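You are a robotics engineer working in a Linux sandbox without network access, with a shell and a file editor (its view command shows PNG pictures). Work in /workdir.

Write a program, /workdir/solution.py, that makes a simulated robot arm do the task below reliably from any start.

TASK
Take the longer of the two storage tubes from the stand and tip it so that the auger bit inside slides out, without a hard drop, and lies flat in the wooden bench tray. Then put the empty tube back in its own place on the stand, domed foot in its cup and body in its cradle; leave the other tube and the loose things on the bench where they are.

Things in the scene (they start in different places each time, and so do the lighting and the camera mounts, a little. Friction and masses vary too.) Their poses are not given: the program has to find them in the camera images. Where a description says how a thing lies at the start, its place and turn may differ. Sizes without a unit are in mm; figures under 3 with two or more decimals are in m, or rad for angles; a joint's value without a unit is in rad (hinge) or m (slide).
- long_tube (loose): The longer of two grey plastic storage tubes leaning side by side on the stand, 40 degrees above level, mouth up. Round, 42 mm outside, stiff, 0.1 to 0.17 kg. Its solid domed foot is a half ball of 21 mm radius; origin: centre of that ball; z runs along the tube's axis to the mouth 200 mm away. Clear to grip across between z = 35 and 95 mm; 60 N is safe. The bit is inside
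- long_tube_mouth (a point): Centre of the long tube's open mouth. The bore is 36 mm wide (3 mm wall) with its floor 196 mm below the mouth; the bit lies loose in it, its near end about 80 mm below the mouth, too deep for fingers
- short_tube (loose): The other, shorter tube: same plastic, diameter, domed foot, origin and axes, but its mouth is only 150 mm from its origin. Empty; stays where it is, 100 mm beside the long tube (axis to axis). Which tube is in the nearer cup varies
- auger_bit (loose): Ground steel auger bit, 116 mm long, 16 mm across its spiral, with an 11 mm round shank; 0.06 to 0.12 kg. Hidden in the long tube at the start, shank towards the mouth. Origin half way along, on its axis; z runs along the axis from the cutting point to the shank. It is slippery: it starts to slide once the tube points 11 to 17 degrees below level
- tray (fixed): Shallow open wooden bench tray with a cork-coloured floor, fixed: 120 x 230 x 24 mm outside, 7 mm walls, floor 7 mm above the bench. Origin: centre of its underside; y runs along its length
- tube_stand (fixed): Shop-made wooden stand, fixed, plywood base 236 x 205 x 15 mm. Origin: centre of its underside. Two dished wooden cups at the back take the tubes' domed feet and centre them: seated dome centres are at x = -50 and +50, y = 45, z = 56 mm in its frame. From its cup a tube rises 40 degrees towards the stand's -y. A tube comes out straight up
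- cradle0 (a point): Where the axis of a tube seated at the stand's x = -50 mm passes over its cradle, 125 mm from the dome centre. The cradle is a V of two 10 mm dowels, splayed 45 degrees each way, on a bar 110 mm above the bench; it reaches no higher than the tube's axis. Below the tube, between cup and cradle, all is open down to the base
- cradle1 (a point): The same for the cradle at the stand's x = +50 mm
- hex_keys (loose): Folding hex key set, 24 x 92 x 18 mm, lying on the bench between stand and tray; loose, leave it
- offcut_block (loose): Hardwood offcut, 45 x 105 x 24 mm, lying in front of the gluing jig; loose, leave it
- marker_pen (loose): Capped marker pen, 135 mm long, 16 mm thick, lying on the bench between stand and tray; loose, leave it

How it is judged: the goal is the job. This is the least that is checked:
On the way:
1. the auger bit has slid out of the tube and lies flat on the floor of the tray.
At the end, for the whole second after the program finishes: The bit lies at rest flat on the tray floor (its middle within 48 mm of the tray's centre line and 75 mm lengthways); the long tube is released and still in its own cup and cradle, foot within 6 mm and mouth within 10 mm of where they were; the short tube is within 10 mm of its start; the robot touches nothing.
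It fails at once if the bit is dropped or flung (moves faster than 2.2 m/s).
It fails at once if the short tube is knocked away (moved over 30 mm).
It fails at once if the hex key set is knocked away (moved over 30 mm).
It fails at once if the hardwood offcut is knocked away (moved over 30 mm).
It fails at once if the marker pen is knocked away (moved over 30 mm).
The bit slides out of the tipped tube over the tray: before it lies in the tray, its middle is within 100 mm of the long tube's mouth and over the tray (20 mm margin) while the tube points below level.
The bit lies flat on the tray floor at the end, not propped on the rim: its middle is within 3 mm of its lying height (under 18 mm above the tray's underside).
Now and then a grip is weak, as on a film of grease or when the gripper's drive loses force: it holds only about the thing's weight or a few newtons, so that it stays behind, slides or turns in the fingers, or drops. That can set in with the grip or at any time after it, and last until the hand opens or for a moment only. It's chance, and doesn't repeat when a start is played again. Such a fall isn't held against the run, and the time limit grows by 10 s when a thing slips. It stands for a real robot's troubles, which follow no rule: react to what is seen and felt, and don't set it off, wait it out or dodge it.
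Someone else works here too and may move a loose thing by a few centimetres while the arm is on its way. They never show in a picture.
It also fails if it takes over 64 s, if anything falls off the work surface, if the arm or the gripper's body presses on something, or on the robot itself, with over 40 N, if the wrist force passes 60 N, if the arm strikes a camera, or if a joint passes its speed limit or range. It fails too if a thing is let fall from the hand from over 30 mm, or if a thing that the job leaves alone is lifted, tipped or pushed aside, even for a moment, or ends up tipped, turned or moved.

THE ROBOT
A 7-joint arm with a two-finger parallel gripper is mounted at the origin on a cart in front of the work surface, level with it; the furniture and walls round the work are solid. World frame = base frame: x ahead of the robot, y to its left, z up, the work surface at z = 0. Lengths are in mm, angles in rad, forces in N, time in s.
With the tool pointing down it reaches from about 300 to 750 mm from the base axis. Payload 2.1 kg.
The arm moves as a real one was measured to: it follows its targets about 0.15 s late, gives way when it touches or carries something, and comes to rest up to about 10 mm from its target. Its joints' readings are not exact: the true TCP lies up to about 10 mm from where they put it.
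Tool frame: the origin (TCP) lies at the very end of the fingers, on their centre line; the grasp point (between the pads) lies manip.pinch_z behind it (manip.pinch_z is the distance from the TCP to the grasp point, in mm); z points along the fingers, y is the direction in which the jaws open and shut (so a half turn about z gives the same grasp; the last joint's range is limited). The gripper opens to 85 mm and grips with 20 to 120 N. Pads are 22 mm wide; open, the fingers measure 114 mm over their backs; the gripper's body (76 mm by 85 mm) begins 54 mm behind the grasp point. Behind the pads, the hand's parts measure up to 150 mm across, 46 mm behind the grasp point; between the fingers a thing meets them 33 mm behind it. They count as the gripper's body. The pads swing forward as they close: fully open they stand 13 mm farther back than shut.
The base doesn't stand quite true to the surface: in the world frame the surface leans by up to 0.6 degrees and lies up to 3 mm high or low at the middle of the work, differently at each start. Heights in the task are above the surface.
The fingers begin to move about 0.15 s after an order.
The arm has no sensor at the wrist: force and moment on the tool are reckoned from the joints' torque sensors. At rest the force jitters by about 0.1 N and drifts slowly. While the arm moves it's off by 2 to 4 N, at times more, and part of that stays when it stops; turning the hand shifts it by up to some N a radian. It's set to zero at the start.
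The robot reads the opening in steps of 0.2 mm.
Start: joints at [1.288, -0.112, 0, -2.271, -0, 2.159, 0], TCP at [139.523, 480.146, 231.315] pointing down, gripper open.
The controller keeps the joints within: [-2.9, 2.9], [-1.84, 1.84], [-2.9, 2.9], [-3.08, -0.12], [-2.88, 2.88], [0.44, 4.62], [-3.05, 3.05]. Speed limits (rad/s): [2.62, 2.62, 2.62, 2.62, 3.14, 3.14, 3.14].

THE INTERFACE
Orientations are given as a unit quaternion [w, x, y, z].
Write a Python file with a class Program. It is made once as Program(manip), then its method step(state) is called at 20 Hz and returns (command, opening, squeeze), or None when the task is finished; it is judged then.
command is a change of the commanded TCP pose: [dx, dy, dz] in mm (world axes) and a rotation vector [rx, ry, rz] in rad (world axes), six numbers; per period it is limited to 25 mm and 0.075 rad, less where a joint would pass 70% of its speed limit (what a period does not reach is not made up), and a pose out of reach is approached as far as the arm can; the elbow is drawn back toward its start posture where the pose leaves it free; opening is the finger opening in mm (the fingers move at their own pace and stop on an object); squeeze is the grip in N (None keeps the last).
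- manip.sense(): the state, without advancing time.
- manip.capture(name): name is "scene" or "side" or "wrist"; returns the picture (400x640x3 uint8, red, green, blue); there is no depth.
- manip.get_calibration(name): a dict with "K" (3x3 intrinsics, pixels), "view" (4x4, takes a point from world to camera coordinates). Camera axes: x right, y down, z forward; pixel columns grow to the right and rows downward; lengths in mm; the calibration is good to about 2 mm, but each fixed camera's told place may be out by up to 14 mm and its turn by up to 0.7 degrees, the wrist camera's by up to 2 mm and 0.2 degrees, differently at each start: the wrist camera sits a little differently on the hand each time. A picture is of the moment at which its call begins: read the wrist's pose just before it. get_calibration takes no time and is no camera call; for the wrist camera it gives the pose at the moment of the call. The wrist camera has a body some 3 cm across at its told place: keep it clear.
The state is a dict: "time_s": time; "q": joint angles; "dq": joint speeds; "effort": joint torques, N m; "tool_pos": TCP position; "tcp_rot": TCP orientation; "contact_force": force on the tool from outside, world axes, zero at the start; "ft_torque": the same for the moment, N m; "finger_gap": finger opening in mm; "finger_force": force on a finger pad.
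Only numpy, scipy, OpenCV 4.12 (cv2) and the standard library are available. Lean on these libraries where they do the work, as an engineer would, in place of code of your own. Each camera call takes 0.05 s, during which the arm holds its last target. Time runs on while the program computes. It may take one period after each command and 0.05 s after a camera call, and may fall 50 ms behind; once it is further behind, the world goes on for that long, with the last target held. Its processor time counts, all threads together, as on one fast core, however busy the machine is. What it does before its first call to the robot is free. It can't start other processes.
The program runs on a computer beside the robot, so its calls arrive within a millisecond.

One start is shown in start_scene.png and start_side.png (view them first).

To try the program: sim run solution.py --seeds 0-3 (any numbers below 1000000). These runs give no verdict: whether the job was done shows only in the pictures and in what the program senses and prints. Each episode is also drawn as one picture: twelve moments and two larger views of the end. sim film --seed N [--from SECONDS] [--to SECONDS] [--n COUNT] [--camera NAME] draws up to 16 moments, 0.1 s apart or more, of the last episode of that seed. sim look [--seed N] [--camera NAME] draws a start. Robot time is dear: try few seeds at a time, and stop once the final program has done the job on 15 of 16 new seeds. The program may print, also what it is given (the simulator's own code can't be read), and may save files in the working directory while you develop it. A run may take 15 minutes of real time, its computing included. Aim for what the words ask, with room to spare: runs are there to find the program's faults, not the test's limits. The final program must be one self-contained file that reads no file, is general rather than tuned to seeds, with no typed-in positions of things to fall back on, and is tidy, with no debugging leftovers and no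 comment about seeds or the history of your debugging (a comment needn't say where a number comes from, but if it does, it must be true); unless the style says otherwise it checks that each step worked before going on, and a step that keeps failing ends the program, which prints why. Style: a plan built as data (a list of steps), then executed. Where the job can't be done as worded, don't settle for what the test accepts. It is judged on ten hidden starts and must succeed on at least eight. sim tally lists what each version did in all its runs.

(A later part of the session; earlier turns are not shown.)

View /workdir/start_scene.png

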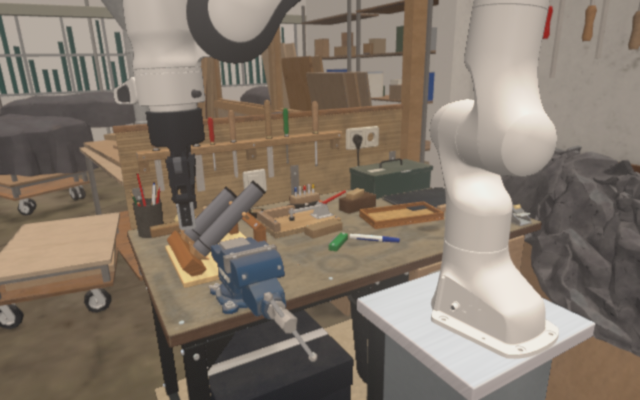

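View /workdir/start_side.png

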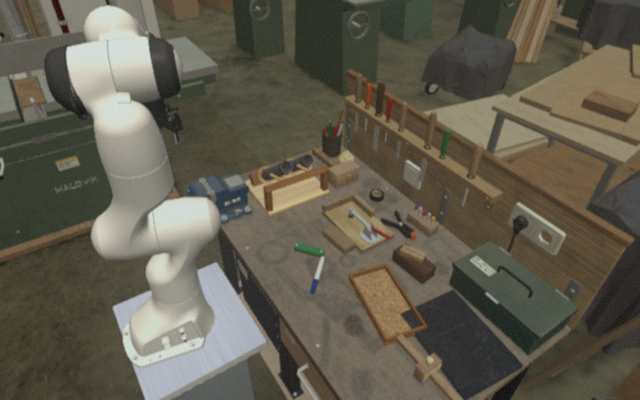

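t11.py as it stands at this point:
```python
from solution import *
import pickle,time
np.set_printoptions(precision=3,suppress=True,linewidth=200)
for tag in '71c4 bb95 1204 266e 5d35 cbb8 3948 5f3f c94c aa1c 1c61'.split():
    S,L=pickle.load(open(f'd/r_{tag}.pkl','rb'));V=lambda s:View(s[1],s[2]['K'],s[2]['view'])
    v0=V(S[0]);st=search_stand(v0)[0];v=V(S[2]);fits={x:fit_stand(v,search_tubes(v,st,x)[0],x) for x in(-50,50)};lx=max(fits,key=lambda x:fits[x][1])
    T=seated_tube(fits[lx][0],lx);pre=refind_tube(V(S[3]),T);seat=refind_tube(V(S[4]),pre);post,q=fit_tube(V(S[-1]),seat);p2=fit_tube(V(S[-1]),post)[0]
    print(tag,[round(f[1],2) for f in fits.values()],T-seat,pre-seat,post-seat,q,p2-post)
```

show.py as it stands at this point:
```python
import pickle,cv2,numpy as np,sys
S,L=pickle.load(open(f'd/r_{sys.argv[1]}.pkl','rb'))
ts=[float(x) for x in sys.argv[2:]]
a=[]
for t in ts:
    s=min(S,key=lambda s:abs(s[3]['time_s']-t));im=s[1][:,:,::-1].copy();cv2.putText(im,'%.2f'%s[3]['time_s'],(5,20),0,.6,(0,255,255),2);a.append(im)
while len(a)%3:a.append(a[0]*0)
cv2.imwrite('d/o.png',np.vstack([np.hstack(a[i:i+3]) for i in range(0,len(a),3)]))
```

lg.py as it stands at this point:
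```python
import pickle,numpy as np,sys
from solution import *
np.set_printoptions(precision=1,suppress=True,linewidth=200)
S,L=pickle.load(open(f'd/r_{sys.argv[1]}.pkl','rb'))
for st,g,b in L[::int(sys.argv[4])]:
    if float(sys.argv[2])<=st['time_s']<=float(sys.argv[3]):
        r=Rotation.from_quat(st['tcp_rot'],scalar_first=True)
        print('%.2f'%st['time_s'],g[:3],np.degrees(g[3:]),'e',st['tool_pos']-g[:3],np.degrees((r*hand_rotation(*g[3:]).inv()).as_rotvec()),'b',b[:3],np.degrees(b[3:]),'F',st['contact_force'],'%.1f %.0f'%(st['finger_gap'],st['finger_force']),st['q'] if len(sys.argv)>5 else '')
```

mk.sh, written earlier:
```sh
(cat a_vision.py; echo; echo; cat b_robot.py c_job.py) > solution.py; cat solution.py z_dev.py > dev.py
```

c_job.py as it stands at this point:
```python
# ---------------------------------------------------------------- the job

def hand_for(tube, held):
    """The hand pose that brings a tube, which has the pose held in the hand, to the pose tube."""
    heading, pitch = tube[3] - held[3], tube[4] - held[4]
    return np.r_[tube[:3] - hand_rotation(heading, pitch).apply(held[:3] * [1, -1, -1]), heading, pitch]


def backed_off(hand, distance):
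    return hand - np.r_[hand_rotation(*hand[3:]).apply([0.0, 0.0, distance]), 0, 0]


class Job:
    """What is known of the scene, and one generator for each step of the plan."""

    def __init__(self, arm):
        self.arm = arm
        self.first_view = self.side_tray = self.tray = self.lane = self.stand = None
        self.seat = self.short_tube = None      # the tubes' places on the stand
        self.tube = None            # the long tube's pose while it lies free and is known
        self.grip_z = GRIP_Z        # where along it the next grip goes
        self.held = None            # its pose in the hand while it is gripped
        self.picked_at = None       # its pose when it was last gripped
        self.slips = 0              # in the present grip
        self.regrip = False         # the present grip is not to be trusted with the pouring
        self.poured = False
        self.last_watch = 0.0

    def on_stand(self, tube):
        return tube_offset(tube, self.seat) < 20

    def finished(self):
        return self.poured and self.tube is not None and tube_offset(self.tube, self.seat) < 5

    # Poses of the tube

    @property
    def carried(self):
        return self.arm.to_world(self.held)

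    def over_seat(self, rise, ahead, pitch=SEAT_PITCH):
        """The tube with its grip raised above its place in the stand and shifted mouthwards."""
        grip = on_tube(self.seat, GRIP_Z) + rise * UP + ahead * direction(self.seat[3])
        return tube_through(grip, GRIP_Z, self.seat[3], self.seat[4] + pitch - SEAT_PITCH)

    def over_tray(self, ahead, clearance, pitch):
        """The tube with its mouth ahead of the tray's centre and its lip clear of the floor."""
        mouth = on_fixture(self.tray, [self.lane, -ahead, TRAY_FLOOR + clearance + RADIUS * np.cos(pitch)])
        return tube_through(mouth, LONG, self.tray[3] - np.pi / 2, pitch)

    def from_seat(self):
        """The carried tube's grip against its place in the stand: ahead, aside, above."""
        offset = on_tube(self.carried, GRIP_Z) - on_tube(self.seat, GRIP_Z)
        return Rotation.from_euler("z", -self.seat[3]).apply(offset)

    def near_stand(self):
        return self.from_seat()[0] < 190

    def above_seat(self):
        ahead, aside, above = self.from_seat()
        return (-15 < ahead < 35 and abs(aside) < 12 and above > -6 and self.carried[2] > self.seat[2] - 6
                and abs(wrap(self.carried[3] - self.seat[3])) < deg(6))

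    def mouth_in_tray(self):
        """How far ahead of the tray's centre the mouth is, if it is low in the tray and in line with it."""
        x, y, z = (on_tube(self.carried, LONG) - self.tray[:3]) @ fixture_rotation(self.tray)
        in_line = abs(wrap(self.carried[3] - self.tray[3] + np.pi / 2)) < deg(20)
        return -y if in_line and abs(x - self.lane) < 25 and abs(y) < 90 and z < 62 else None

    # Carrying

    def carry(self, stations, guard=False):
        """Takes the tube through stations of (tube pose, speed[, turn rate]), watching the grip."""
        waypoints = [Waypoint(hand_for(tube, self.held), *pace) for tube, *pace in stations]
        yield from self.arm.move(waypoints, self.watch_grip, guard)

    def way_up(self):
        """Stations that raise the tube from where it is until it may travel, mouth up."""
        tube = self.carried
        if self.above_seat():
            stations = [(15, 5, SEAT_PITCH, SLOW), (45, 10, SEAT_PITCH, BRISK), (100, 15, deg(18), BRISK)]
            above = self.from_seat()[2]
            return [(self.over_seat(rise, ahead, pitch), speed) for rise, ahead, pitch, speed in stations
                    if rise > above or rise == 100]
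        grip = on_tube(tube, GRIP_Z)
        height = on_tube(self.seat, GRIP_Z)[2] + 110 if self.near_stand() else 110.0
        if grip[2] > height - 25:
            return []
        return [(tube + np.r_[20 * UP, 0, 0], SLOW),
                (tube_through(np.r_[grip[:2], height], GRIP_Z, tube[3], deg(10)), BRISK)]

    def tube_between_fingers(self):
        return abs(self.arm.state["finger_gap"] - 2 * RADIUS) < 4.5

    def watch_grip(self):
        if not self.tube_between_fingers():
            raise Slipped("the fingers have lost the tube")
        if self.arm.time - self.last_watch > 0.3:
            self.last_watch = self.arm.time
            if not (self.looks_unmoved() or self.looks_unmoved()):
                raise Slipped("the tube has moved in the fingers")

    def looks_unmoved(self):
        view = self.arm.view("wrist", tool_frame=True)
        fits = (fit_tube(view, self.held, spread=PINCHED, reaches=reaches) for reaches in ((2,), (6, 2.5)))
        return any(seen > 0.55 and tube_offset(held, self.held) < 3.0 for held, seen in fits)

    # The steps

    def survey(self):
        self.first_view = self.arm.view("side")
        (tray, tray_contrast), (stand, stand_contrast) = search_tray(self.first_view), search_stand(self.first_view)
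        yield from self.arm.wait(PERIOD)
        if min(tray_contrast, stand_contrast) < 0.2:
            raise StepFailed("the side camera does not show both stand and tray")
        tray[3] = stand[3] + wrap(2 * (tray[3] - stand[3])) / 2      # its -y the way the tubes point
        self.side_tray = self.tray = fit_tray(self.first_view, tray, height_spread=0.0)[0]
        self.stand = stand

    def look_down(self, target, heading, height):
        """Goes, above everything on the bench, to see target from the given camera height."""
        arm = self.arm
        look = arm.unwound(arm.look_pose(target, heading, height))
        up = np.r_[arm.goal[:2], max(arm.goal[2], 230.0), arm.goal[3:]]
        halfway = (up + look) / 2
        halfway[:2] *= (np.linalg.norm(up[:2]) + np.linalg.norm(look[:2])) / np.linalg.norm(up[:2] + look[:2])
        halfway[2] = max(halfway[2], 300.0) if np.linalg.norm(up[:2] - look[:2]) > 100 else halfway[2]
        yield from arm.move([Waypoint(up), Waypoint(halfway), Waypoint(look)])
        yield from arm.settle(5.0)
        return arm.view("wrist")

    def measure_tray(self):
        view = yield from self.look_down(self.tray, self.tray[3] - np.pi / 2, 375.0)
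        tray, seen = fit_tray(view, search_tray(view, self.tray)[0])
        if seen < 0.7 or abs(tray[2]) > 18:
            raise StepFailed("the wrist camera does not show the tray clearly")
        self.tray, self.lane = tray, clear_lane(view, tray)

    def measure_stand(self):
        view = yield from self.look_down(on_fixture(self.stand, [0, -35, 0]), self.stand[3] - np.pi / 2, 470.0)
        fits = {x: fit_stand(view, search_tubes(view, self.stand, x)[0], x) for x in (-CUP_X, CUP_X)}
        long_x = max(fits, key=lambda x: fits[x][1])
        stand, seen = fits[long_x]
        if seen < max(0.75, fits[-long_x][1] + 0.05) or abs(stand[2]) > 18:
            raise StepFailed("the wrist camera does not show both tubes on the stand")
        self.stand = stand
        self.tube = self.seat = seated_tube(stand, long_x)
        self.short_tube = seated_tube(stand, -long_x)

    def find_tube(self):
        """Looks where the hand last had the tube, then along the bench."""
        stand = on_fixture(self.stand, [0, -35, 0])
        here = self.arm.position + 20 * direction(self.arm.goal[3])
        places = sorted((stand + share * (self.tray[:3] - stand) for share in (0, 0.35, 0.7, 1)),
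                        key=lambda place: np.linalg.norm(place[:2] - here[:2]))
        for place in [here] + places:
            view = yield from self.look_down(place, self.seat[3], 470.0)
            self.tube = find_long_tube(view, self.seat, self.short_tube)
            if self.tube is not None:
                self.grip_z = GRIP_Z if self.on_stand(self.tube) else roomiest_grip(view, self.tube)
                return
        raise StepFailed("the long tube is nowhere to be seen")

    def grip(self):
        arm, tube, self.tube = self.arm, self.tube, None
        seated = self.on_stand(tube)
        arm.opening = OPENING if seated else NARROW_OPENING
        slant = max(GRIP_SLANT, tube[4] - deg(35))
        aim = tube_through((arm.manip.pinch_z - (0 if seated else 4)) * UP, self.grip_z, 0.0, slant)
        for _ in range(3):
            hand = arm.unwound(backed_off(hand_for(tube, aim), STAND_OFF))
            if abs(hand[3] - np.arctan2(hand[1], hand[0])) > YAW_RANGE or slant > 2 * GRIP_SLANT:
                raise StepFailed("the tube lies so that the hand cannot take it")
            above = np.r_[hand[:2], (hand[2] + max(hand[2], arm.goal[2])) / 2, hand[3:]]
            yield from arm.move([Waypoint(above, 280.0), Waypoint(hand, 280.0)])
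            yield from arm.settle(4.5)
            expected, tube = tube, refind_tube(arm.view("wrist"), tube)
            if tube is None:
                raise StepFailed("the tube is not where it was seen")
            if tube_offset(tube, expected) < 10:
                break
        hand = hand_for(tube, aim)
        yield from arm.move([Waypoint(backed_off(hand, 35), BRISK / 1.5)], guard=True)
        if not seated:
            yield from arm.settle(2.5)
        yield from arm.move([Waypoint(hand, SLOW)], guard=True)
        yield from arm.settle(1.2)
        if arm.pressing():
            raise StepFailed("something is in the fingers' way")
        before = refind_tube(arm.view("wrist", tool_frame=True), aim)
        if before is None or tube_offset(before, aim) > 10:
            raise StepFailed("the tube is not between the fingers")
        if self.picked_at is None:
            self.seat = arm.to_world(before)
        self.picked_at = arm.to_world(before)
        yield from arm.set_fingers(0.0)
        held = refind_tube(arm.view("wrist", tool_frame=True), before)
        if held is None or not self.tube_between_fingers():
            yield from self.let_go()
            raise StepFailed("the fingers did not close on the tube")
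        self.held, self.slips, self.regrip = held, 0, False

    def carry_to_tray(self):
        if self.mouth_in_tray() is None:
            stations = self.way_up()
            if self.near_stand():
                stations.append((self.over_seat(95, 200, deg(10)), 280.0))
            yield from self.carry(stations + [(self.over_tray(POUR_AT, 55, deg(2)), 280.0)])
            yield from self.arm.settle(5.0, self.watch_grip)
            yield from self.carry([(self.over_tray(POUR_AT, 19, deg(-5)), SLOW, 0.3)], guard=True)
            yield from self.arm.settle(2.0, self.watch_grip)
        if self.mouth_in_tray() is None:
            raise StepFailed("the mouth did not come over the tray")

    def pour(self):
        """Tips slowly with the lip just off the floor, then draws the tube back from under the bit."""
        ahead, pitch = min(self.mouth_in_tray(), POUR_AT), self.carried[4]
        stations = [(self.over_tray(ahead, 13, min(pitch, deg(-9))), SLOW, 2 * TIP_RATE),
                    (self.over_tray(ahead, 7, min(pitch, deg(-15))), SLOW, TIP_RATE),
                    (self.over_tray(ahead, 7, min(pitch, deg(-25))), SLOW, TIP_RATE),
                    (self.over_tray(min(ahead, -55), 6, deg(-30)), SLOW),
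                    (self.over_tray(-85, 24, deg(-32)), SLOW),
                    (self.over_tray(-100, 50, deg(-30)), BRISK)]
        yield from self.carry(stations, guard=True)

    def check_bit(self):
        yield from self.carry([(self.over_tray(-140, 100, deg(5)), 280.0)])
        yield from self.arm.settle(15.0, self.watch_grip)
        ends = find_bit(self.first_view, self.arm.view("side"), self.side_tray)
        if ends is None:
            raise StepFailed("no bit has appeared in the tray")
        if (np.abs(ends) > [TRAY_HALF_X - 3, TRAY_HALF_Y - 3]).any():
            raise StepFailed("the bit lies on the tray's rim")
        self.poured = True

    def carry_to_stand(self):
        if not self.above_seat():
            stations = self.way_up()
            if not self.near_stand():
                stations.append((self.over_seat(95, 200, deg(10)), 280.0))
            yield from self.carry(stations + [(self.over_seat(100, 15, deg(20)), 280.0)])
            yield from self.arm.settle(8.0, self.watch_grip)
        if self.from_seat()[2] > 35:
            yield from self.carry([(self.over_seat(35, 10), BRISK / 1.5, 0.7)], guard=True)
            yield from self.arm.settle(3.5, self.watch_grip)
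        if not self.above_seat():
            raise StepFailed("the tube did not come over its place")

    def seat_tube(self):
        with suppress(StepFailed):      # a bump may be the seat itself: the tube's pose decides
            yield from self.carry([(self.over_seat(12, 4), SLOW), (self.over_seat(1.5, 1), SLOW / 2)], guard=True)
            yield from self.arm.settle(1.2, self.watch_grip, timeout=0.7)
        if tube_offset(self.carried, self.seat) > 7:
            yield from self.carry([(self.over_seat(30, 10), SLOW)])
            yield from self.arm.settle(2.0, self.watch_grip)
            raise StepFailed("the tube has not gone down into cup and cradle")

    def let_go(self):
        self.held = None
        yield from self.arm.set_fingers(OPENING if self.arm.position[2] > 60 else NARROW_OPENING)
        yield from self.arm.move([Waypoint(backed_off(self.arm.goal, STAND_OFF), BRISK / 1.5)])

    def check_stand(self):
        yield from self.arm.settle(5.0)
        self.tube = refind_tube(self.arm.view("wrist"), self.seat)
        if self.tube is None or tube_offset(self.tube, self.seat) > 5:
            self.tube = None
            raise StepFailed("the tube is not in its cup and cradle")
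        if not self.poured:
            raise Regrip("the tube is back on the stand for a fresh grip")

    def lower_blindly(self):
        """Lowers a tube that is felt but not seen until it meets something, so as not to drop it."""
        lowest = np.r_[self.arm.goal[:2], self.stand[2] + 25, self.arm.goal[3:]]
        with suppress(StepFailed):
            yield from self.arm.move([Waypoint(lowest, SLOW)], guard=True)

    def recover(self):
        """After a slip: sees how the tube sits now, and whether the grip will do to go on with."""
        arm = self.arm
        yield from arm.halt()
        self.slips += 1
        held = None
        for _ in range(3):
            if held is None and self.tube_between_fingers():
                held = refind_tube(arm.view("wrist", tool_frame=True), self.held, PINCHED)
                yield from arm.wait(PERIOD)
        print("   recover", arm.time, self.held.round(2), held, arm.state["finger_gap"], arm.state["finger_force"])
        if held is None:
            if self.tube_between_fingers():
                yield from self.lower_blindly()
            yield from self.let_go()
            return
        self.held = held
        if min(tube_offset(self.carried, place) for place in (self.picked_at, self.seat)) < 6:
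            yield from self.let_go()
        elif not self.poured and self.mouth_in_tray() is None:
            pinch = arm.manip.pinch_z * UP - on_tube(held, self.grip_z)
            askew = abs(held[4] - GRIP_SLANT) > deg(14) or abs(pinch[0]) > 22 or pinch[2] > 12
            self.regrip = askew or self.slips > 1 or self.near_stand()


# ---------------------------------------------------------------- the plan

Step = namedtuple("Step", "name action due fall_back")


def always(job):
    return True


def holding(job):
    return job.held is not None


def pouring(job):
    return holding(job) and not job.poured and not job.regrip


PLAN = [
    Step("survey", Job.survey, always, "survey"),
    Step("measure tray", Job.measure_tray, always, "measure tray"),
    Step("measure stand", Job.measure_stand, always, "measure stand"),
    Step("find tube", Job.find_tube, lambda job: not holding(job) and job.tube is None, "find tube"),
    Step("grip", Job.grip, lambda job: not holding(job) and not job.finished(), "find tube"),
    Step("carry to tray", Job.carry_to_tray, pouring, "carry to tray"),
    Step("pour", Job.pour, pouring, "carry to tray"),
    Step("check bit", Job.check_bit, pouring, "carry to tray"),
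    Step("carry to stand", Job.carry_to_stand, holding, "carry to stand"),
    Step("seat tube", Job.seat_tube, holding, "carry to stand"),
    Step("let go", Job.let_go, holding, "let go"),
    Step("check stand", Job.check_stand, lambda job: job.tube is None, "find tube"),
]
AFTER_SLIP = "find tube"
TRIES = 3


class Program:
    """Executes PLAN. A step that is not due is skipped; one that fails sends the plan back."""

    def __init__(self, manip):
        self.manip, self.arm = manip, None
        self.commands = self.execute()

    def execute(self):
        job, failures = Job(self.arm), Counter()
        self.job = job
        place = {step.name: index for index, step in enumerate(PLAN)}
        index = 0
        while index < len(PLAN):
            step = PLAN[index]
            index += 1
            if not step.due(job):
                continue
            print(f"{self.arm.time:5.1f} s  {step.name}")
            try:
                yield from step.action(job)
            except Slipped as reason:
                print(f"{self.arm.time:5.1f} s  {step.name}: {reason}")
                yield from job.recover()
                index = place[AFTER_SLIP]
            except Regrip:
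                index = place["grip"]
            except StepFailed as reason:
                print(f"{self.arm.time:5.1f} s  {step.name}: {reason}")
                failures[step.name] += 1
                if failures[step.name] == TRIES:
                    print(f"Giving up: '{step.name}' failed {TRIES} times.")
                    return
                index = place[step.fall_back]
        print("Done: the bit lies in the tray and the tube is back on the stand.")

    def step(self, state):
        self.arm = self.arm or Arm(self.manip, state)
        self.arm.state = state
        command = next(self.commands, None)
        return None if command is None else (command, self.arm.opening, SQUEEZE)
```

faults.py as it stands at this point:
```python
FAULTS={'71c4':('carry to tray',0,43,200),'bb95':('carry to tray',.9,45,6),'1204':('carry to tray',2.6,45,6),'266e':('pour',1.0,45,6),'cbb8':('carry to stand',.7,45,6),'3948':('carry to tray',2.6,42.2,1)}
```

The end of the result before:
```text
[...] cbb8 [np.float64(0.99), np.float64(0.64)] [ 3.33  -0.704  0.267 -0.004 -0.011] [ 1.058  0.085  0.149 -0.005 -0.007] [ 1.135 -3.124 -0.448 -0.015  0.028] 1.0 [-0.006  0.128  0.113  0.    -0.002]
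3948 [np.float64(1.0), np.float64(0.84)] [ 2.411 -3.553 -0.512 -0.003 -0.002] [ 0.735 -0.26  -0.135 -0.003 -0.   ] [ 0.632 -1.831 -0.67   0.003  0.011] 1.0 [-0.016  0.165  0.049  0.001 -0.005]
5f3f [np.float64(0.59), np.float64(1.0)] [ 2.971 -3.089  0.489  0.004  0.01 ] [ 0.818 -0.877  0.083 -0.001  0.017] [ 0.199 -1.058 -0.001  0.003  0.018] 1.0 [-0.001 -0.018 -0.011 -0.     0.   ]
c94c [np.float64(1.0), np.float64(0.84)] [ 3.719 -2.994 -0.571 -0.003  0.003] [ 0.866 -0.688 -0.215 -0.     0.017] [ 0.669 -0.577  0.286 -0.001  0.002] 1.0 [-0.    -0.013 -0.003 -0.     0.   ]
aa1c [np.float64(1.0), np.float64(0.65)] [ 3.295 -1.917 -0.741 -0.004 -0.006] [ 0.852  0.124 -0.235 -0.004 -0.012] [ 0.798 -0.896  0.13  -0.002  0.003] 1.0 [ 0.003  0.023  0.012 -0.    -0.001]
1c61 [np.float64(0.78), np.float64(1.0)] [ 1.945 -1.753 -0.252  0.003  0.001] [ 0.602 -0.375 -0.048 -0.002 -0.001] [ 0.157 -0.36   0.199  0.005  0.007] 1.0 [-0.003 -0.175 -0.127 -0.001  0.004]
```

```bash
cd /workdir; cat >> t11.py <<'E'
    sh=seated_tube(fits[lx][0],-lx);a=refind_tube(V(S[3]),sh);b=refind_tube(V(S[-1]),sh)
    print('     moved relative to short tube:',None if a is None or b is None else (post-pre)-(b-a))
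E
python3 t11.py | grep moved
```

```text
     moved relative to short tube: [-0.202 -1.694 -0.964  0.001  0.018]
     moved relative to short tube: [-0.337 -1.253 -0.944 -0.001  0.008]
     moved relative to short tube: [-0.132 -2.84  -1.364 -0.011  0.015]
     moved relative to short tube: [ 0.048 -0.774 -1.208 -0.005 -0.009]
     moved relative to short tube: [-0.238 -0.659 -0.514  0.002  0.004]
     moved relative to short tube: [ 0.23  -3.511 -1.107 -0.01   0.034]
     moved relative to short tube: [-0.091 -1.632 -0.724  0.007  0.008]
     moved relative to short tube: [-0.458 -0.36  -0.454  0.002  0.   ]
     moved relative to short tube: [ 0.05  -0.237  0.082 -0.005 -0.009]
     moved relative to short tube: [-0.118 -0.992  0.512  0.002  0.013]
     moved relative to short tube: [-0.202  0.22   0.322  0.001 -0.002]
```

```bash
cd /workdir; python3 - <<'E'
s=open('c_job.py').read()
def rep(a,b):
    global s
    assert a in s,a
    s=s.replace(a,b)
rep("yield from self.carry([(self.over_seat(12, 4), SLOW), (self.over_seat(1.5, 1), SLOW / 2)], guard=True)",
"""yield from self.carry([(self.over_seat(14, 6), SLOW), (self.over_seat(3, 3), SLOW / 2),
                                   (self.over_seat(-1, -1.5), SLOW / 3)], guard=True)""")
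rep("    def seat_tube(self):\n",'    def seat_tube(self):\n        """Lowers the tube into the cradle and pushes its foot lightly home along the axis."""\n')
a=s.index("    def finished");b=s.index("    # Poses of the tube")
s=s[:a]+'''    def in_place(self, tube):
        return np.linalg.norm(tube[:3] - self.seat[:3]) < 5 and tube_offset(tube, self.seat) < 6.5

    @property
    def pouring_over(self):
        return self.poured or self.trouble is not None

'''+s[b:]
rep("        self.poured = False\n","        self.poured = False\n        self.trouble = None         # why the job cannot be completed\n")
rep("not holding(job) and not job.finished()","not holding(job)")
rep('''                break
        hand = hand_for(tube, aim)
''','''                break
        if self.pouring_over and self.in_place(tube):
            self.tube = tube
            return
        hand = hand_for(tube, aim)
''')
rep("if self.picked_at is None:\n            self.seat = arm.to_world(before)\n        self.picked_at = arm.to_world(before)\n",
"first, self.picked_at = self.picked_at is None, arm.to_world(before)\n        if first and tube_offset(self.picked_at, self.seat) < 12:\n            self.seat = self.picked_at      # measured from the very pose in which it will be put back\n")
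rep('''        if held is None or not self.tube_between_fingers():
            yield from self.let_go()
            raise StepFailed("the fingers did not close on the tube")''','''        if held is None or not self.tube_between_fingers() or self.grip_is_weak():
            yield from self.let_go()
            raise StepFailed("the fingers did not close firmly on the tube")''')
rep('''    def watch_grip(self):
        if not self.tube_between_fingers():
            raise Slipped("the fingers have lost the tube")
''','''    def grip_is_weak(self):
        return self.arm.state["finger_force"] < SQUEEZE / 3

    def watch_grip(self):
        if not self.tube_between_fingers():
            raise Slipped("the fingers have lost the tube")
        if self.grip_is_weak() and not self.slips:
            raise Slipped("the grip has gone weak")
''')
rep("if self.tube is None or tube_offset(self.tube, self.seat) > 5:","if self.tube is None or not self.in_place(self.tube):")
rep("        if not self.poured:\n            raise Regrip","        if not self.pouring_over:\n            raise Regrip")
rep('''            raise StepFailed("the bit lies on the tray's rim")
        self.poured = True''','''            self.trouble = "the bit lies on the tray's rim"
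        else:
            self.poured = True''')
rep("        yield from arm.halt()\n        self.slips += 1","        yield from arm.wait(LAG_PERIODS * PERIOD)\n        self.slips += 1")
rep('''        print("   recover", arm.time, self.held.round(2), held, arm.state["finger_gap"], arm.state["finger_force"])\n''','')
rep("elif not self.poured and self.mouth_in_tray()","elif self.mouth_in_tray()")
rep("return [(tube + np.r_[20 * UP, 0, 0], SLOW),","return [(tube + np.r_[20 * UP + 4 * direction(tube[3]), 0, 0], SLOW),")
a=s.index("Step = namedtuple")
s=s[:a]+'''# A step runs if it is due. If its check fails the plan resumes at fall_back, and after TRIES
# failures at last_resort; without one the program ends there.
Step = namedtuple("Step", "name action due fall_back last_resort", defaults=(None,))


def always(job):
    return True


def holding(job):
    return job.held is not None


def hand_empty(job):
    return job.held is None


def tube_unseen(job):
    return job.held is None and job.tube is None


def pouring(job):
    return holding(job) and not job.pouring_over and not job.regrip


PLAN = [
    Step("survey", Job.survey, always, "survey"),
    Step("measure tray", Job.measure_tray, always, "measure tray"),
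    Step("measure stand", Job.measure_stand, always, "measure stand"),
    Step("find tube", Job.find_tube, tube_unseen, "find tube"),
    Step("grip", Job.grip, hand_empty, "find tube"),
    Step("carry to tray", Job.carry_to_tray, pouring, "carry to tray", "carry to stand"),
    Step("pour", Job.pour, pouring, "carry to tray", "carry to stand"),
    Step("check bit", Job.check_bit, pouring, "carry to tray", "carry to stand"),
    Step("carry to stand", Job.carry_to_stand, holding, "carry to stand"),
    Step("seat tube", Job.seat_tube, holding, "carry to stand"),
    Step("let go", Job.let_go, holding, "let go"),
    Step("check stand", Job.check_stand, tube_unseen, "find tube"),
]
AFTER_SLIP, AFTER_PUTTING_BACK_FULL = "find tube", "grip"
TRIES, MOST_SLIPS = 3, 20


class Program:
    """Executes PLAN, one command for each call of step."""

    def __init__(self, manip):
        self.manip, self.arm = manip, None
        self.commands = self.execute()

    def report(self, text):
        print(f"{self.arm.time:5.1f} s  {text}")

    def execute(self):
        job, failures, slips = Job(self.arm), Counter(), 0
        place = {step.name: index for index, step in enumerate(PLAN)}
        index = 0
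        while index < len(PLAN):
            step = PLAN[index]
            index += 1
            if not step.due(job):
                continue
            self.report(step.name)
            try:
                yield from step.action(job)
            except Regrip as reason:
                self.report(reason)
                index = place[AFTER_PUTTING_BACK_FULL]
            except Slipped as reason:
                self.report(f"{step.name}: {reason}")
                slips += 1
                if slips > MOST_SLIPS:
                    job.trouble = "the tube keeps slipping"
                    break
                yield from job.recover()
                index = place[AFTER_SLIP]
            except StepFailed as reason:
                self.report(f"{step.name}: {reason}")
                failures[step.name] += 1
                index = place[step.fall_back]
                if failures[step.name] >= TRIES:
                    job.trouble = f"'{step.name}' failed {TRIES} times: {reason}"
                    if step.last_resort is None:
                        break
                    index = place[step.last_resort]
        self.report(f"Not done: {job.trouble}." if job.trouble
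                    else "Done: the bit lies in the tray and the tube is back on the stand.")

    def step(self, state):
        self.arm = self.arm or Arm(self.manip, state)
        self.arm.state = state
        command = next(self.commands, None)
        return None if command is None else (command, self.arm.opening, SQUEEZE)
'''
open('c_job.py','w').write(s)
E
cat >> z_dev.py <<'E'
_rec = Job.recover
def _r(j):
    h = j.held.copy()
    yield from _rec(j)
    print('       recovered', h.round(2), None if j.held is None else j.held.round(2), j.arm.state['finger_gap'], j.regrip)
Job.recover = _r
E
sh mk.sh; cat > faults.py <<'E'
FAULTS={'cbb8':('carry to stand',.7,45,6),'c94c':('carry to tray',1.5,45,6),'aa1c':('pour',2.6,45,6),'1c61':('carry to stand',3.0,45,6),'5f3f':('carry to tray',2.2,40.6,1)}
E
cat dev.py faults.py y_fault.py > devf.py; (sim run devf.py --seeds 5; sim run devf.py --seeds 7-10) > o.txt; grep -vE 's  (survey|measure)' o.txt
```

```text
seed 5: ran (52.36 s, 0.76 s of it while the program computed)
  peaks (forces smoothed over 0.04 s; joint_speed as a share of its limit): {'wrist_N': 16.19, 'joint_speed': 0.46}
  printed:
    tag cbb8
           (array([ 444.73 , -227.674,   -2.797,    0.014,   -0.001,   -0.001]), np.float64(0.0))
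           (array([529.96 , 324.771,   3.062,  -0.132,   0.012,  -0.019]), array([485.257, 375.3  ,  58.824,  -1.716,   0.684]))
      7.0 s  grip
           (array([482.026, 376.286,  58.818,  -1.714,   0.69 ]), array([-68.779,   1.26 ,  -0.421,  -0.007,   0.246]), 40.160000000000004)
     12.9 s  carry to tray
     19.4 s  pour
     24.5 s  check bit
           [[3.0, -107.0], [2.0, 7.0]]
     25.7 s  carry to stand
    FAULT 26.3667 ('carry to stand', 0.7, 45, 6)
     26.6 s  carry to stand: the grip has gone weak
           recovered [-68.78   1.26  -0.42  -0.01   0.25] None 69.92000000000002 False
     28.9 s  find tube
           [458.387 159.01   16.397  -1.774   0.037]
     29.9 s  grip
     34.1 s  grip: the hand bumped into something
     34.1 s  find tube
           [485.867 153.12   21.328  -1.781   0.016]
     35.9 s  grip
           (array([482.026, 376.286,  58.818,  -1.714,   0.69 ]), array([-49.328,   1.421,   2.635,  -0.015,   0.233]), 40.800000000000004)
     42.1 s  carry to stand
     46.5 s  seat tube
           (array([ 0.451, -0.038,  0.781, -0.019,  0.006]), array([ 0.1, -5.8,  3.7]))
     49.1 s  let go
     50.7 s  check stand
           (array([-0.13 , -2.114, -0.908, -0.004,  0.027]), np.float64(2.3))
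     51.0 s  Done: the bit lies in the tray and the tube is back on the stand.
seed 5 drawn, picture: /workdir/pics/film_28_5.png
1 run
seed 7: ran (34.02 s, 0.27 s of it while the program computed)
  peaks (forces smoothed over 0.04 s; joint_speed as a share of its limit): {'wrist_N': 3.74, 'joint_speed': 0.58}
  printed:
    tag 5f3f
           (array([ 467.318, -234.759,    0.81 ,   -0.153,   -0.001,   -0.   ]), np.float64(0.0))
           (array([510.663, 332.527,   6.817,  -0.12 ,   0.01 ,  -0.015]), array([564.825, 370.663,  64.028,  -1.702,   0.686]))
      7.2 s  grip
           (array([561.923, 373.249,  63.718,  -1.705,   0.688]), array([-71.014,  -0.443,   0.074,   0.002,   0.239]), 40.0)
     11.9 s  carry to tray
    FAULT 14.1417 ('carry to tray', 2.2, 40.6, 1)
     18.2 s  pour
     23.4 s  check bit
           [[3.0, -105.0], [2.0, 7.0]]
     24.5 s  carry to stand
     28.2 s  seat tube
           (array([ 0.482,  0.478,  0.17 , -0.008,  0.004]), array([-5.2, -0.5,  1.9]))
     30.8 s  let go
     32.4 s  check stand
           (array([ 0.502, -0.476,  0.581, -0.   ,  0.01 ]), np.float64(1.6))
     32.6 s  Done: the bit lies in the tray and the tube is back on the stand.
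seed 8: stopped at 64.00 s: out of time (64.0 s, 0.26 s of it while the program computed)
  peaks (forces smoothed over 0.04 s; joint_speed as a share of its limit): {'wrist_N': 5.52, 'joint_speed': 0.49}
  printed:
    tag c94c
           (array([ 439.578, -266.461,    1.925,   -0.009,   -0.003,   -0.   ]), np.float64(0.0))
           (array([493.194, 316.769,   2.728,  -0.034,  -0.002,  -0.014]), array([443.978, 363.523,  57.98 ,  -1.616,   0.699]))
      7.2 s  grip
           (array([440.206, 366.407,  58.632,  -1.612,   0.698]), array([-70.383,  -0.303,   0.415,  -0.002,   0.232]), 40.0)
     13.2 s  carry to tray
    FAULT 14.7083 ('carry to tray', 1.5, 45, 6)
     15.0 s  carry to tray: the grip has gone weak
           recovered [-70.38  -0.3    0.42  -0.     0.23] None 69.92000000000002 False
     17.2 s  find tube
           [325.898 196.011  21.415  -0.782   0.027]
     18.2 s  grip
           (array([440.206, 366.407,  58.632,  -1.612,   0.698]), array([-74.32 ,  -0.122,  -6.079,  -0.004,   0.264]), 40.64)
     24.5 s  carry to tray
     30.9 s  pour
     36.0 s  check bit
     37.1 s  check bit: no bit has appeared in the tray
     37.1 s  carry to tray
     39.8 s  pour
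     44.9 s  check bit
     46.1 s  check bit: no bit has appeared in the tray
     46.1 s  carry to tray
     48.6 s  pour
     53.8 s  check bit
     54.9 s  check bit: no bit has appeared in the tray
     54.9 s  carry to stand
     59.4 s  seat tube
           (array([ 0.149,  0.115,  0.401, -0.002,  0.   ]), array([2. , 3.8, 0.7]))
     62.0 s  let go
     63.6 s  check stand
seed 9: stopped at 49.02 s: the program stopped with an error, or used up its computing time (49.02 s, 0.57 s of it while the program computed)
  peaks (forces smoothed over 0.04 s; joint_speed as a share of its limit): {'wrist_N': 9.83, 'joint_speed': 0.56}
  printed:
    Traceback (most recent call last):
      File "/workdir/devf.py", line 1070, in step
        r = _P2.step(s, st)
      File "/workdir/devf.py", line 1033, in step
        if r is None: pickle.dump((s.mm.shots, s.log), open('d/r_%s.pkl' % s.tag, 'wb'))
                      ~~~~~~~~~~~^^^^^^^^^^^^^^^^^^^^^^^^^^^^^^^^^^^^^^^^^^^^^^^^^^^^^^^
    OSError: [Errno 27] File too large
    tag aa1c
           (array([ 461.454, -263.405,    2.737,   -0.123,   -0.003,    0.001]), np.float64(0.0))
           (array([514.861, 317.55 ,   1.194,   0.096,   0.001,  -0.01 ]), array([460.187, 357.507,  56.649,  -1.483,   0.699]))
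      7.2 s  grip
           (array([456.922, 359.479,  57.379,  -1.481,   0.705]), array([-70.251,   1.417,   0.091,  -0.004,   0.234]), 40.0)
     13.1 s  carry to tray
     19.6 s  pour
    FAULT 22.2667 ('pour', 2.6, 45, 6)
     22.5 s  pour: the grip has gone weak
           recovered [-70.25   1.42   0.09  -0.     0.23] None 69.92000000000002 False
     24.8 s  find tube
           [517.269 -65.607  58.592  -2.02   -0.127]
     26.1 s  grip
           (array([456.922, 359.479,  57.379,  -1.481,   0.705]), array([-60.522,   2.451,  -1.754,  -0.02 ,   0.234]), 40.64)
     30.4 s  carry to tray
     33.7 s  pour
     38.8 s  check bit
           [[5.0, -41.0], [9.0, 75.0]]
     40.0 s  carry to stand
     44.4 s  seat tube
           (array([-0.216,  0.108,  0.478, -0.004,  0.002]), array([-4.3, -3.2,  2.1]))
     47.0 s  let go
     48.6 s  check stand
           (array([ 1.25 , -1.804, -0.155, -0.013,  0.02 ]), np.float64(2.2))
     49.0 s  Done: the bit lies in the tray and the tube is back on the stand.
seed 10: ran (42.29 s, 0.29 s of it while the program computed)
  peaks (forces smoothed over 0.04 s; joint_speed as a share of its limit): {'wrist_N': 6.45, 'joint_speed': 0.55}
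  printed:
    tag 1c61
           (array([ 461.698, -278.827,    0.562,   -0.148,   -0.003,   -0.   ]), np.float64(0.0))
           (array([535.752, 291.445,   3.732,  -0.12 ,   0.007,  -0.003]), array([590.593, 329.773,  60.162,  -1.692,   0.691]))
      7.2 s  grip
           (array([588.554, 331.55 ,  60.706,  -1.695,   0.693]), array([-68.962,  -0.94 ,  -0.272,  -0.001,   0.253]), 40.160000000000004)
     12.8 s  carry to tray
     18.2 s  pour
     23.4 s  check bit
           [[2.0, -105.0], [2.0, 9.0]]
     24.5 s  carry to stand
    FAULT 27.5333 ('carry to stand', 3.0, 45, 6)
     27.8 s  carry to stand: the grip has gone weak
           recovered [-68.96  -0.94  -0.27  -0.     0.25] None 69.92000000000002 False
     29.8 s  find tube
           [590.518 324.977  54.89   -1.694   0.713]
     31.4 s  grip
           (array([588.554, 331.55 ,  60.706,  -1.695,   0.693]), array([-70.219,  -2.469,   0.53 ,   0.019,   0.266]), 40.800000000000004)
     36.5 s  carry to stand
     36.5 s  seat tube
           (array([ 0.321,  0.927,  0.757,  0.   , -0.005]), array([-0.3, -3.2,  4.9]))
     39.0 s  let go
     40.6 s  check stand
           (array([ 0.323, -0.266,  0.015,  0.   ,  0.   ]), np.float64(0.4))
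     40.9 s  Done: the bit lies in the tray and the tube is back on the stand.
seed 7 drawn, picture: /workdir/pics/film_32_7.png
seed 8 drawn, picture: /workdir/pics/film_32_8.png
seed 9 drawn, picture: /workdir/pics/film_32_9.png
seed 10 drawn, picture: /workdir/pics/film_32_10.png
4 run
```

View /workdir/pics/film_32_8.png

```bash
cd /workdir; python3 show.py cbb8 29.9 32 35.8 38 42 51; python3 lg.py cbb8 31 35 3; python3 lg.py cbb8 48 50 2
```

View /workdir/d/o.png

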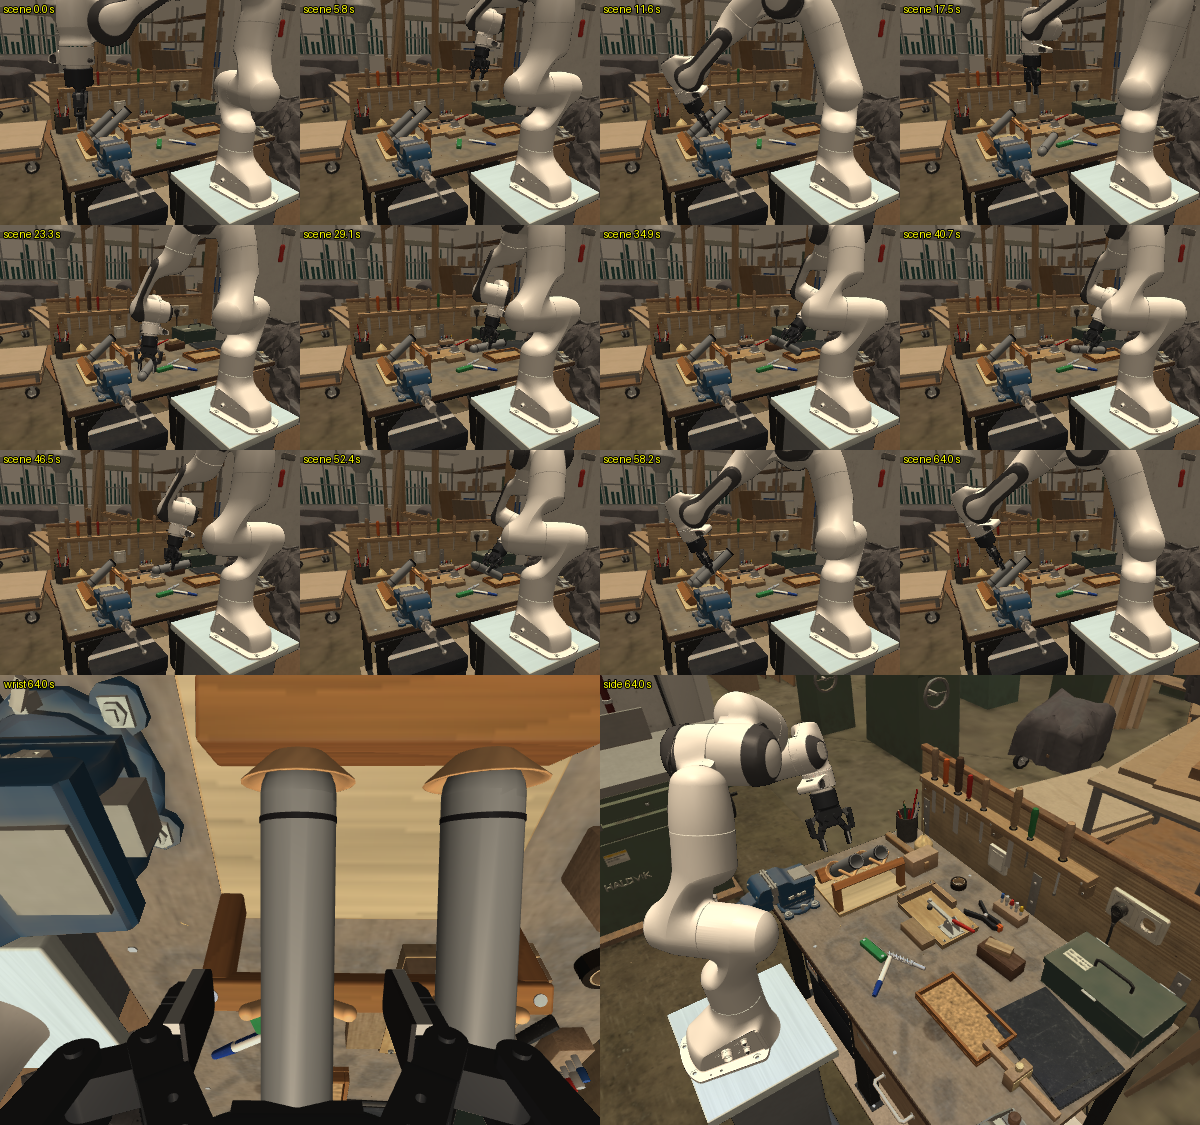

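```text
31.07 [441.4  76.4  74.8] [-101.6  -12.9] e [-13.7   3.9  33.2] [0.6 2.2 0.8] b [-2.4  5.  -0.6] [1.3 0.4 0.9] F [ 2.8 -4.8  0.5] 58.1 0 
31.22 [441.4  76.4  72.9] [-101.6  -12.9] e [-13.4   3.4   4.5] [0.7 2.3 0.7] b [-1.1  4.4 -0.4] [1.1 0.1 0.8] F [ 0.5 -4.8  0.2] 58.1 0 
31.37 [441.4  76.4  72.9] [-101.6  -12.9] e [-10.6   2.3  -5.2] [0.5 2.  0.7] b [2.8 3.2 1.7] [ 0.9 -0.7  0.4] F [ 2.2 -4.2 -1.4] 58.1 0 
31.52 [441.4  76.4  72.9] [-101.6  -12.9] e [-3.7  1.9 -1.9] [0.5 1.1 0.6] b [5.6 2.2 3.2] [ 0.6 -1.4  0.2] F [ 1.9 -5.3  0.1] 58.1 0 
31.72 [441.4  76.8  71.6] [-101.6  -13. ] e [0.9 0.4 1.2] [0.2 0.3 0.4] b [5.6 1.9 3.3] [ 0.6 -1.5  0. ] F [ 1.2 -4.6 -1. ] 58.1 0 
31.87 [441.7  79.1  62.3] [-101.6  -13.6] e [ 1.5 -2.1 10.7] [-0.5  0.3  0.2] b [5.2 1.8 3.3] [ 0.5 -1.5 -0. ] F [ 1.  -5.2 -0.6] 58.1 0 
32.02 [442.1  82.9  47.2] [-101.6  -14.7] e [ 0.2 -3.5 24.6] [-0.9  0.3 -0.1] b [5.2 1.8 3.3] [ 0.5 -1.5 -0. ] F [ 1.7 -5.   0.9] 58.1 0 
32.17 [442.4  85.7  35.9] [-101.5  -15.5] e [-2.8 -1.9 26.2] [-0.5  0.2 -0.2] b [5.2 1.8 3.3] [ 0.5 -1.5 -0. ] F [ 0.9 -5.4  1.8] 58.1 0 
32.32 [442.5  86.4  33.1] [-101.5  -15.7] e [-5.5  0.6 13. ] [-0.1  0.1 -0.1] b [5.7 1.6 2.7] [ 0.5 -1.5 -0. ] F [ 1.7 -5.3 -0.5] 58.1 0 
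32.47 [442.5  86.4  33.1] [-101.5  -15.7] e [-4.6  2.2  3.7] [ 0.1 -0.  -0. ] b [7.8 0.8 1. ] [ 0.4 -1.5  0. ] F [ 0.6 -4.9  0.3] 58.1 0 
32.62 [442.5  86.4  33.1] [-101.5  -15.7] e [-0.7  2.   3. ] [ 0.2 -0.3  0. ] b [ 8.8 -0.3 -0.4] [ 0.4 -1.4 -0. ] F [ 1.3 -5.4  0.4] 58.1 0 
32.77 [442.5  86.4  33.1] [-101.5  -15.7] e [1.5 0.7 3.4] [ 0.2 -0.4 -0.1] b [ 8.3 -0.8 -2. ] [ 0.3 -1.2  0. ] F [ 0.9 -5.5 -1.4] 58.1 0 
32.92 [442.5  86.4  33.1] [-101.5  -15.7] e [1.1 0.2 2. ] [ 0.2 -0.3 -0.2] b [ 7.7 -0.9 -3.1] [ 0.2 -1.1  0.1] F [ 3.  -5.4 -1.6] 58.1 0 
33.07 [442.6  86.9  31.3] [-101.5  -15.7] e [0.2 0.1 2.1] [ 0.3 -0.1 -0.1] b [ 7.6 -1.  -3.3] [ 0.1 -1.   0.1] F [ 2.6 -4.5 -0.1] 58.1 0 
33.22 [442.9  88.6  25.1] [-101.5  -15.7] e [-0.3 -1.2  7.2] [ 0.3  0.  -0.1] b [ 7.6 -1.2 -3.3] [ 0.  -1.   0.1] F [ 4.3 -5.4 -0.5] 58.1 0 
33.37 [443.4  90.8  17.2] [-101.5  -15.7] e [-1.3 -2.8 11.8] [0.1 0.1 0.1] b [ 7.7 -1.3 -3.5] [-0.  -1.1  0.1] F [ 1.6 -4.6 -0.2] 58.1 0 
33.52 [443.8  93.    9.3] [-101.5  -15.7] e [-2.4 -3.2 12.4] [-0.1  0.2  0.2] b [ 8.  -1.3 -3.9] [ 0.  -1.1  0.1] F [ 2.3 -5.6 -0.3] 58.1 0 
33.67 [444.2  94.9   2.3] [-101.5  -15.7] e [-2.4 -2.9 10.3] [-0.2  0.2  0.2] b [ 8.5 -1.2 -4.2] [ 0.  -1.1  0.1] F [ 2.3 -5.7 -1.2] 58.1 0 
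33.82 [444.4  95.7  -0.5] [-101.5  -15.7] e [-1.5 -1.7  4.6] [-0.2  0.2  0.2] b [ 8.8 -1.1 -4.2] [ 0.1 -1.2  0. ] F [ 4.3 -4.3 -0. ] 58.1 0 
33.97 [443.8  94.9  -0.1] [-101.4  -15.5] e [ 0.3 -0.1  0. ] [ 0.1  0.1 -0. ] b [ 8.9 -1.1 -4.2] [ 0.1 -1.2 -0. ] F [-7.2 -5.8 14. ] 57.9 6 
34.12 [443.8  94.9  -0.1] [-101.4  -15.5] e [0.2 0.  0.2] [ 0.2  0.1 -0.1] b [ 8.9 -1.1 -4.2] [ 0.1 -1.2  0. ] F [-4.6 -5.2 11. ] 57.9 5 
34.27 [443.8  94.9  12.6] [-101.4  -15.5] e [  0.2   0.  -12.4] [ 0.3  0.1 -0.2] b [ 8.8 -1.1 -4.3] [ 0.  -1.2  0. ] F [-3.9 -5.2 10. ] 57.9 4 
34.42 [443.8  94.9  56.9] [-101.4  -15.5] e [  1.5   0.1 -55.5] [ 0.3 -0.1 -0.1] b [ 8.8 -1.1 -4.3] [ 0.  -1.2  0. ] F [ 1.5 -4.7 -1.5] 57.9 0 
34.57 [443.8  94.9 113.9] [-101.4  -15.5] e [ 11.7   1.7 -93.8] [-0.1 -1.   0.4] b [ 8.8 -1.1 -4.3] [ 0.  -1.2  0. ] F [-2.  -4.1 -3.6] 57.9 2 
34.72 [443.8  94.9 170.9] [-101.4  -15.5] e [ 27.6   3.2 -94.7] [ 0.  -2.5  0.5] b [ 8.8 -1.1 -4.3] [ 0.  -1.2  0. ] F [ 3.7 -3.6 -1.7] 57.9 0 
34.87 [442.9  87.  224.9] [-101.1  -14.9] e [ 28.9  13.3 -78. ] [ 1.2 -3.2  0.3] b [ 8.8 -1.1 -4.3] [ 0.  -1.2  0. ] F [ 2.9 -5.3  1.4] 57.9 0 
48.06 [475.  332.8  77.4] [-97.3  26.2] e [ 0.1 -4.5  4. ] [-0.8 -0.2  0.1] b [ 4.4  4.3 -0.8] [ 0.1 -0.8 -0.8] F [ 2.3 -2.1 -0.3] 40.8 61 
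48.21 [475.1 332.9  77.2] [-97.3  26.2] e [ 0.1 -2.4  2.4] [-0.6 -0.2  0. ] b [ 4.3  4.6 -1. ] [ 0.2 -0.8 -0.8] F [ 2.2 -2.5 -1.3] 40.8 61 
48.31 [475.1 332.9  77.2] [-97.3  26.2] e [ 0.2 -2.1  2.2] [-0.6 -0.2 -0.1] b [ 4.3  5.1 -1.5] [ 0.3 -0.7 -0.8] F [ 1.6 -3.6  1.1] 40.8 61 
48.41 [475.1 332.9  77.2] [-97.3  26.2] e [ 0.2 -1.9  2.4] [-0.5 -0.2 -0.2] b [ 4.2  5.7 -2.3] [ 0.5 -0.7 -0.8] F [ 2.6 -3.9  1. ] 40.8 61 
48.56 [475.1 332.9  77.2] [-97.3  26.2] e [ 0.  -1.7  2.3] [-0.4 -0.2 -0.4] b [ 4.2  6.2 -3. ] [ 0.6 -0.6 -0.7] F [ 1.3 -4.3  1.4] 40.8 61 
48.66 [475.1 332.9  77.2] [-97.3  26.2] e [-0.1 -1.5  2.2] [-0.4 -0.2 -0.4] b [ 4.2  6.7 -3.7] [ 0.8 -0.5 -0.5] F [ 1.2 -4.2  2.1] 40.8 61 
48.81 [475.1 332.9  77.2] [-97.3  26.2] e [-0.2 -1.5  2.1] [-0.4 -0.2 -0.6] b [ 4.3  7.2 -4.4] [ 0.9 -0.5 -0.4] F [ 1.1 -4.8  3. ] 40.8 61 
48.91 [475.1 332.9  77.2] [-97.3  26.2] e [-0.3 -1.4  2.1] [-0.4 -0.2 -0.6] b [ 4.4  7.6 -5.1] [ 1.  -0.4 -0.2] F [ 0.5 -5.5  3.2] 40.8 61 
49.01 [475.1 332.9  77.2] [-97.3  26.2] e [-0.3 -1.3  2.1] [-0.4 -0.2 -0.6] b [ 4.5  8.1 -5.7] [ 1.1 -0.3  0. ] F [ 0.3 -5.9  3.7] 40.8 61 
49.11 [475.1 332.9  77.2] [-97.3  26.2] e [-0.3 -1.3  2. ] [-0.4 -0.2 -0.6] b [ 4.5  8.1 -5.7] [ 1.1 -0.3  0. ] F [-0.1 -6.3  3.8] 40.8 61 
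49.21 [475.1 332.9  77.2] [-97.3  26.2] e [-0.3 -1.3  2. ] [-0.3 -0.2 -0.6] b [ 4.5  8.1 -5.7] [ 1.1 -0.3  0. ] F [ 0.5 -6.2  3.7] 40.8 61 
49.31 [475.1 332.9  77.2] [-97.3  26.2] e [0.4 1.  0.3] [ 0.1 -0.3 -0.5] b [ 4.5  8.1 -5.7] [ 1.1 -0.3  0. ] F [ 1.4 -3.9  0.1] 53.9 0 
49.41 [475.1 332.9  77.2] [-97.3  26.2] e [ 0.4  2.3 -1.9] [ 0.2 -0.3 -0.4] b [ 4.5  8.1 -5.7] [ 1.1 -0.3  0. ] F [ 1.4 -3.3  1. ] 68.3 0 
49.51 [475.1 332.9  77.2] [-97.3  26.2] e [ 0.4  2.4 -2.8] [ 0.2 -0.4 -0.4] b [ 4.5  8.1 -5.7] [ 1.1 -0.3  0. ] F [ 0.7 -4.4  0.5] 69.9 0 
49.61 [475.1 332.9  77.2] [-97.3  26.2] e [ 0.7  2.3 -2.7] [ 0.2 -0.4 -0.4] b [ 4.4  7.9 -5.5] [ 1.1 -0.3  0.1] F [ 0.7 -4.3 -0. ] 69.9 0 
49.71 [475.1 333.5  78.5] [-97.3  26.2] e [ 0.7  1.6 -4. ] [ 0.2 -0.4 -0.4] b [ 4.3  7.5 -5.1] [ 1.1 -0.2  0.1] F [ 0.2 -4.   0.5] 69.9 0 
49.81 [475.4 335.9  83.3] [-97.3  26.2] e [ 0.5 -0.7 -8.6] [ 0.2 -0.4 -0.4] b [ 4.2  7.2 -4.7] [ 1.  -0.2  0.2] F [ 0.  -4.6  1. ] 69.9 0 
49.91 [476.  339.9  91.6] [-97.3  26.2] e [  0.7  -3.7 -16. ] [ 0.3 -0.4 -0.3] b [ 4.1  7.  -4.5] [ 1.  -0.2  0.2] F [ 0.5 -3.7  1. ] 69.9 0
```

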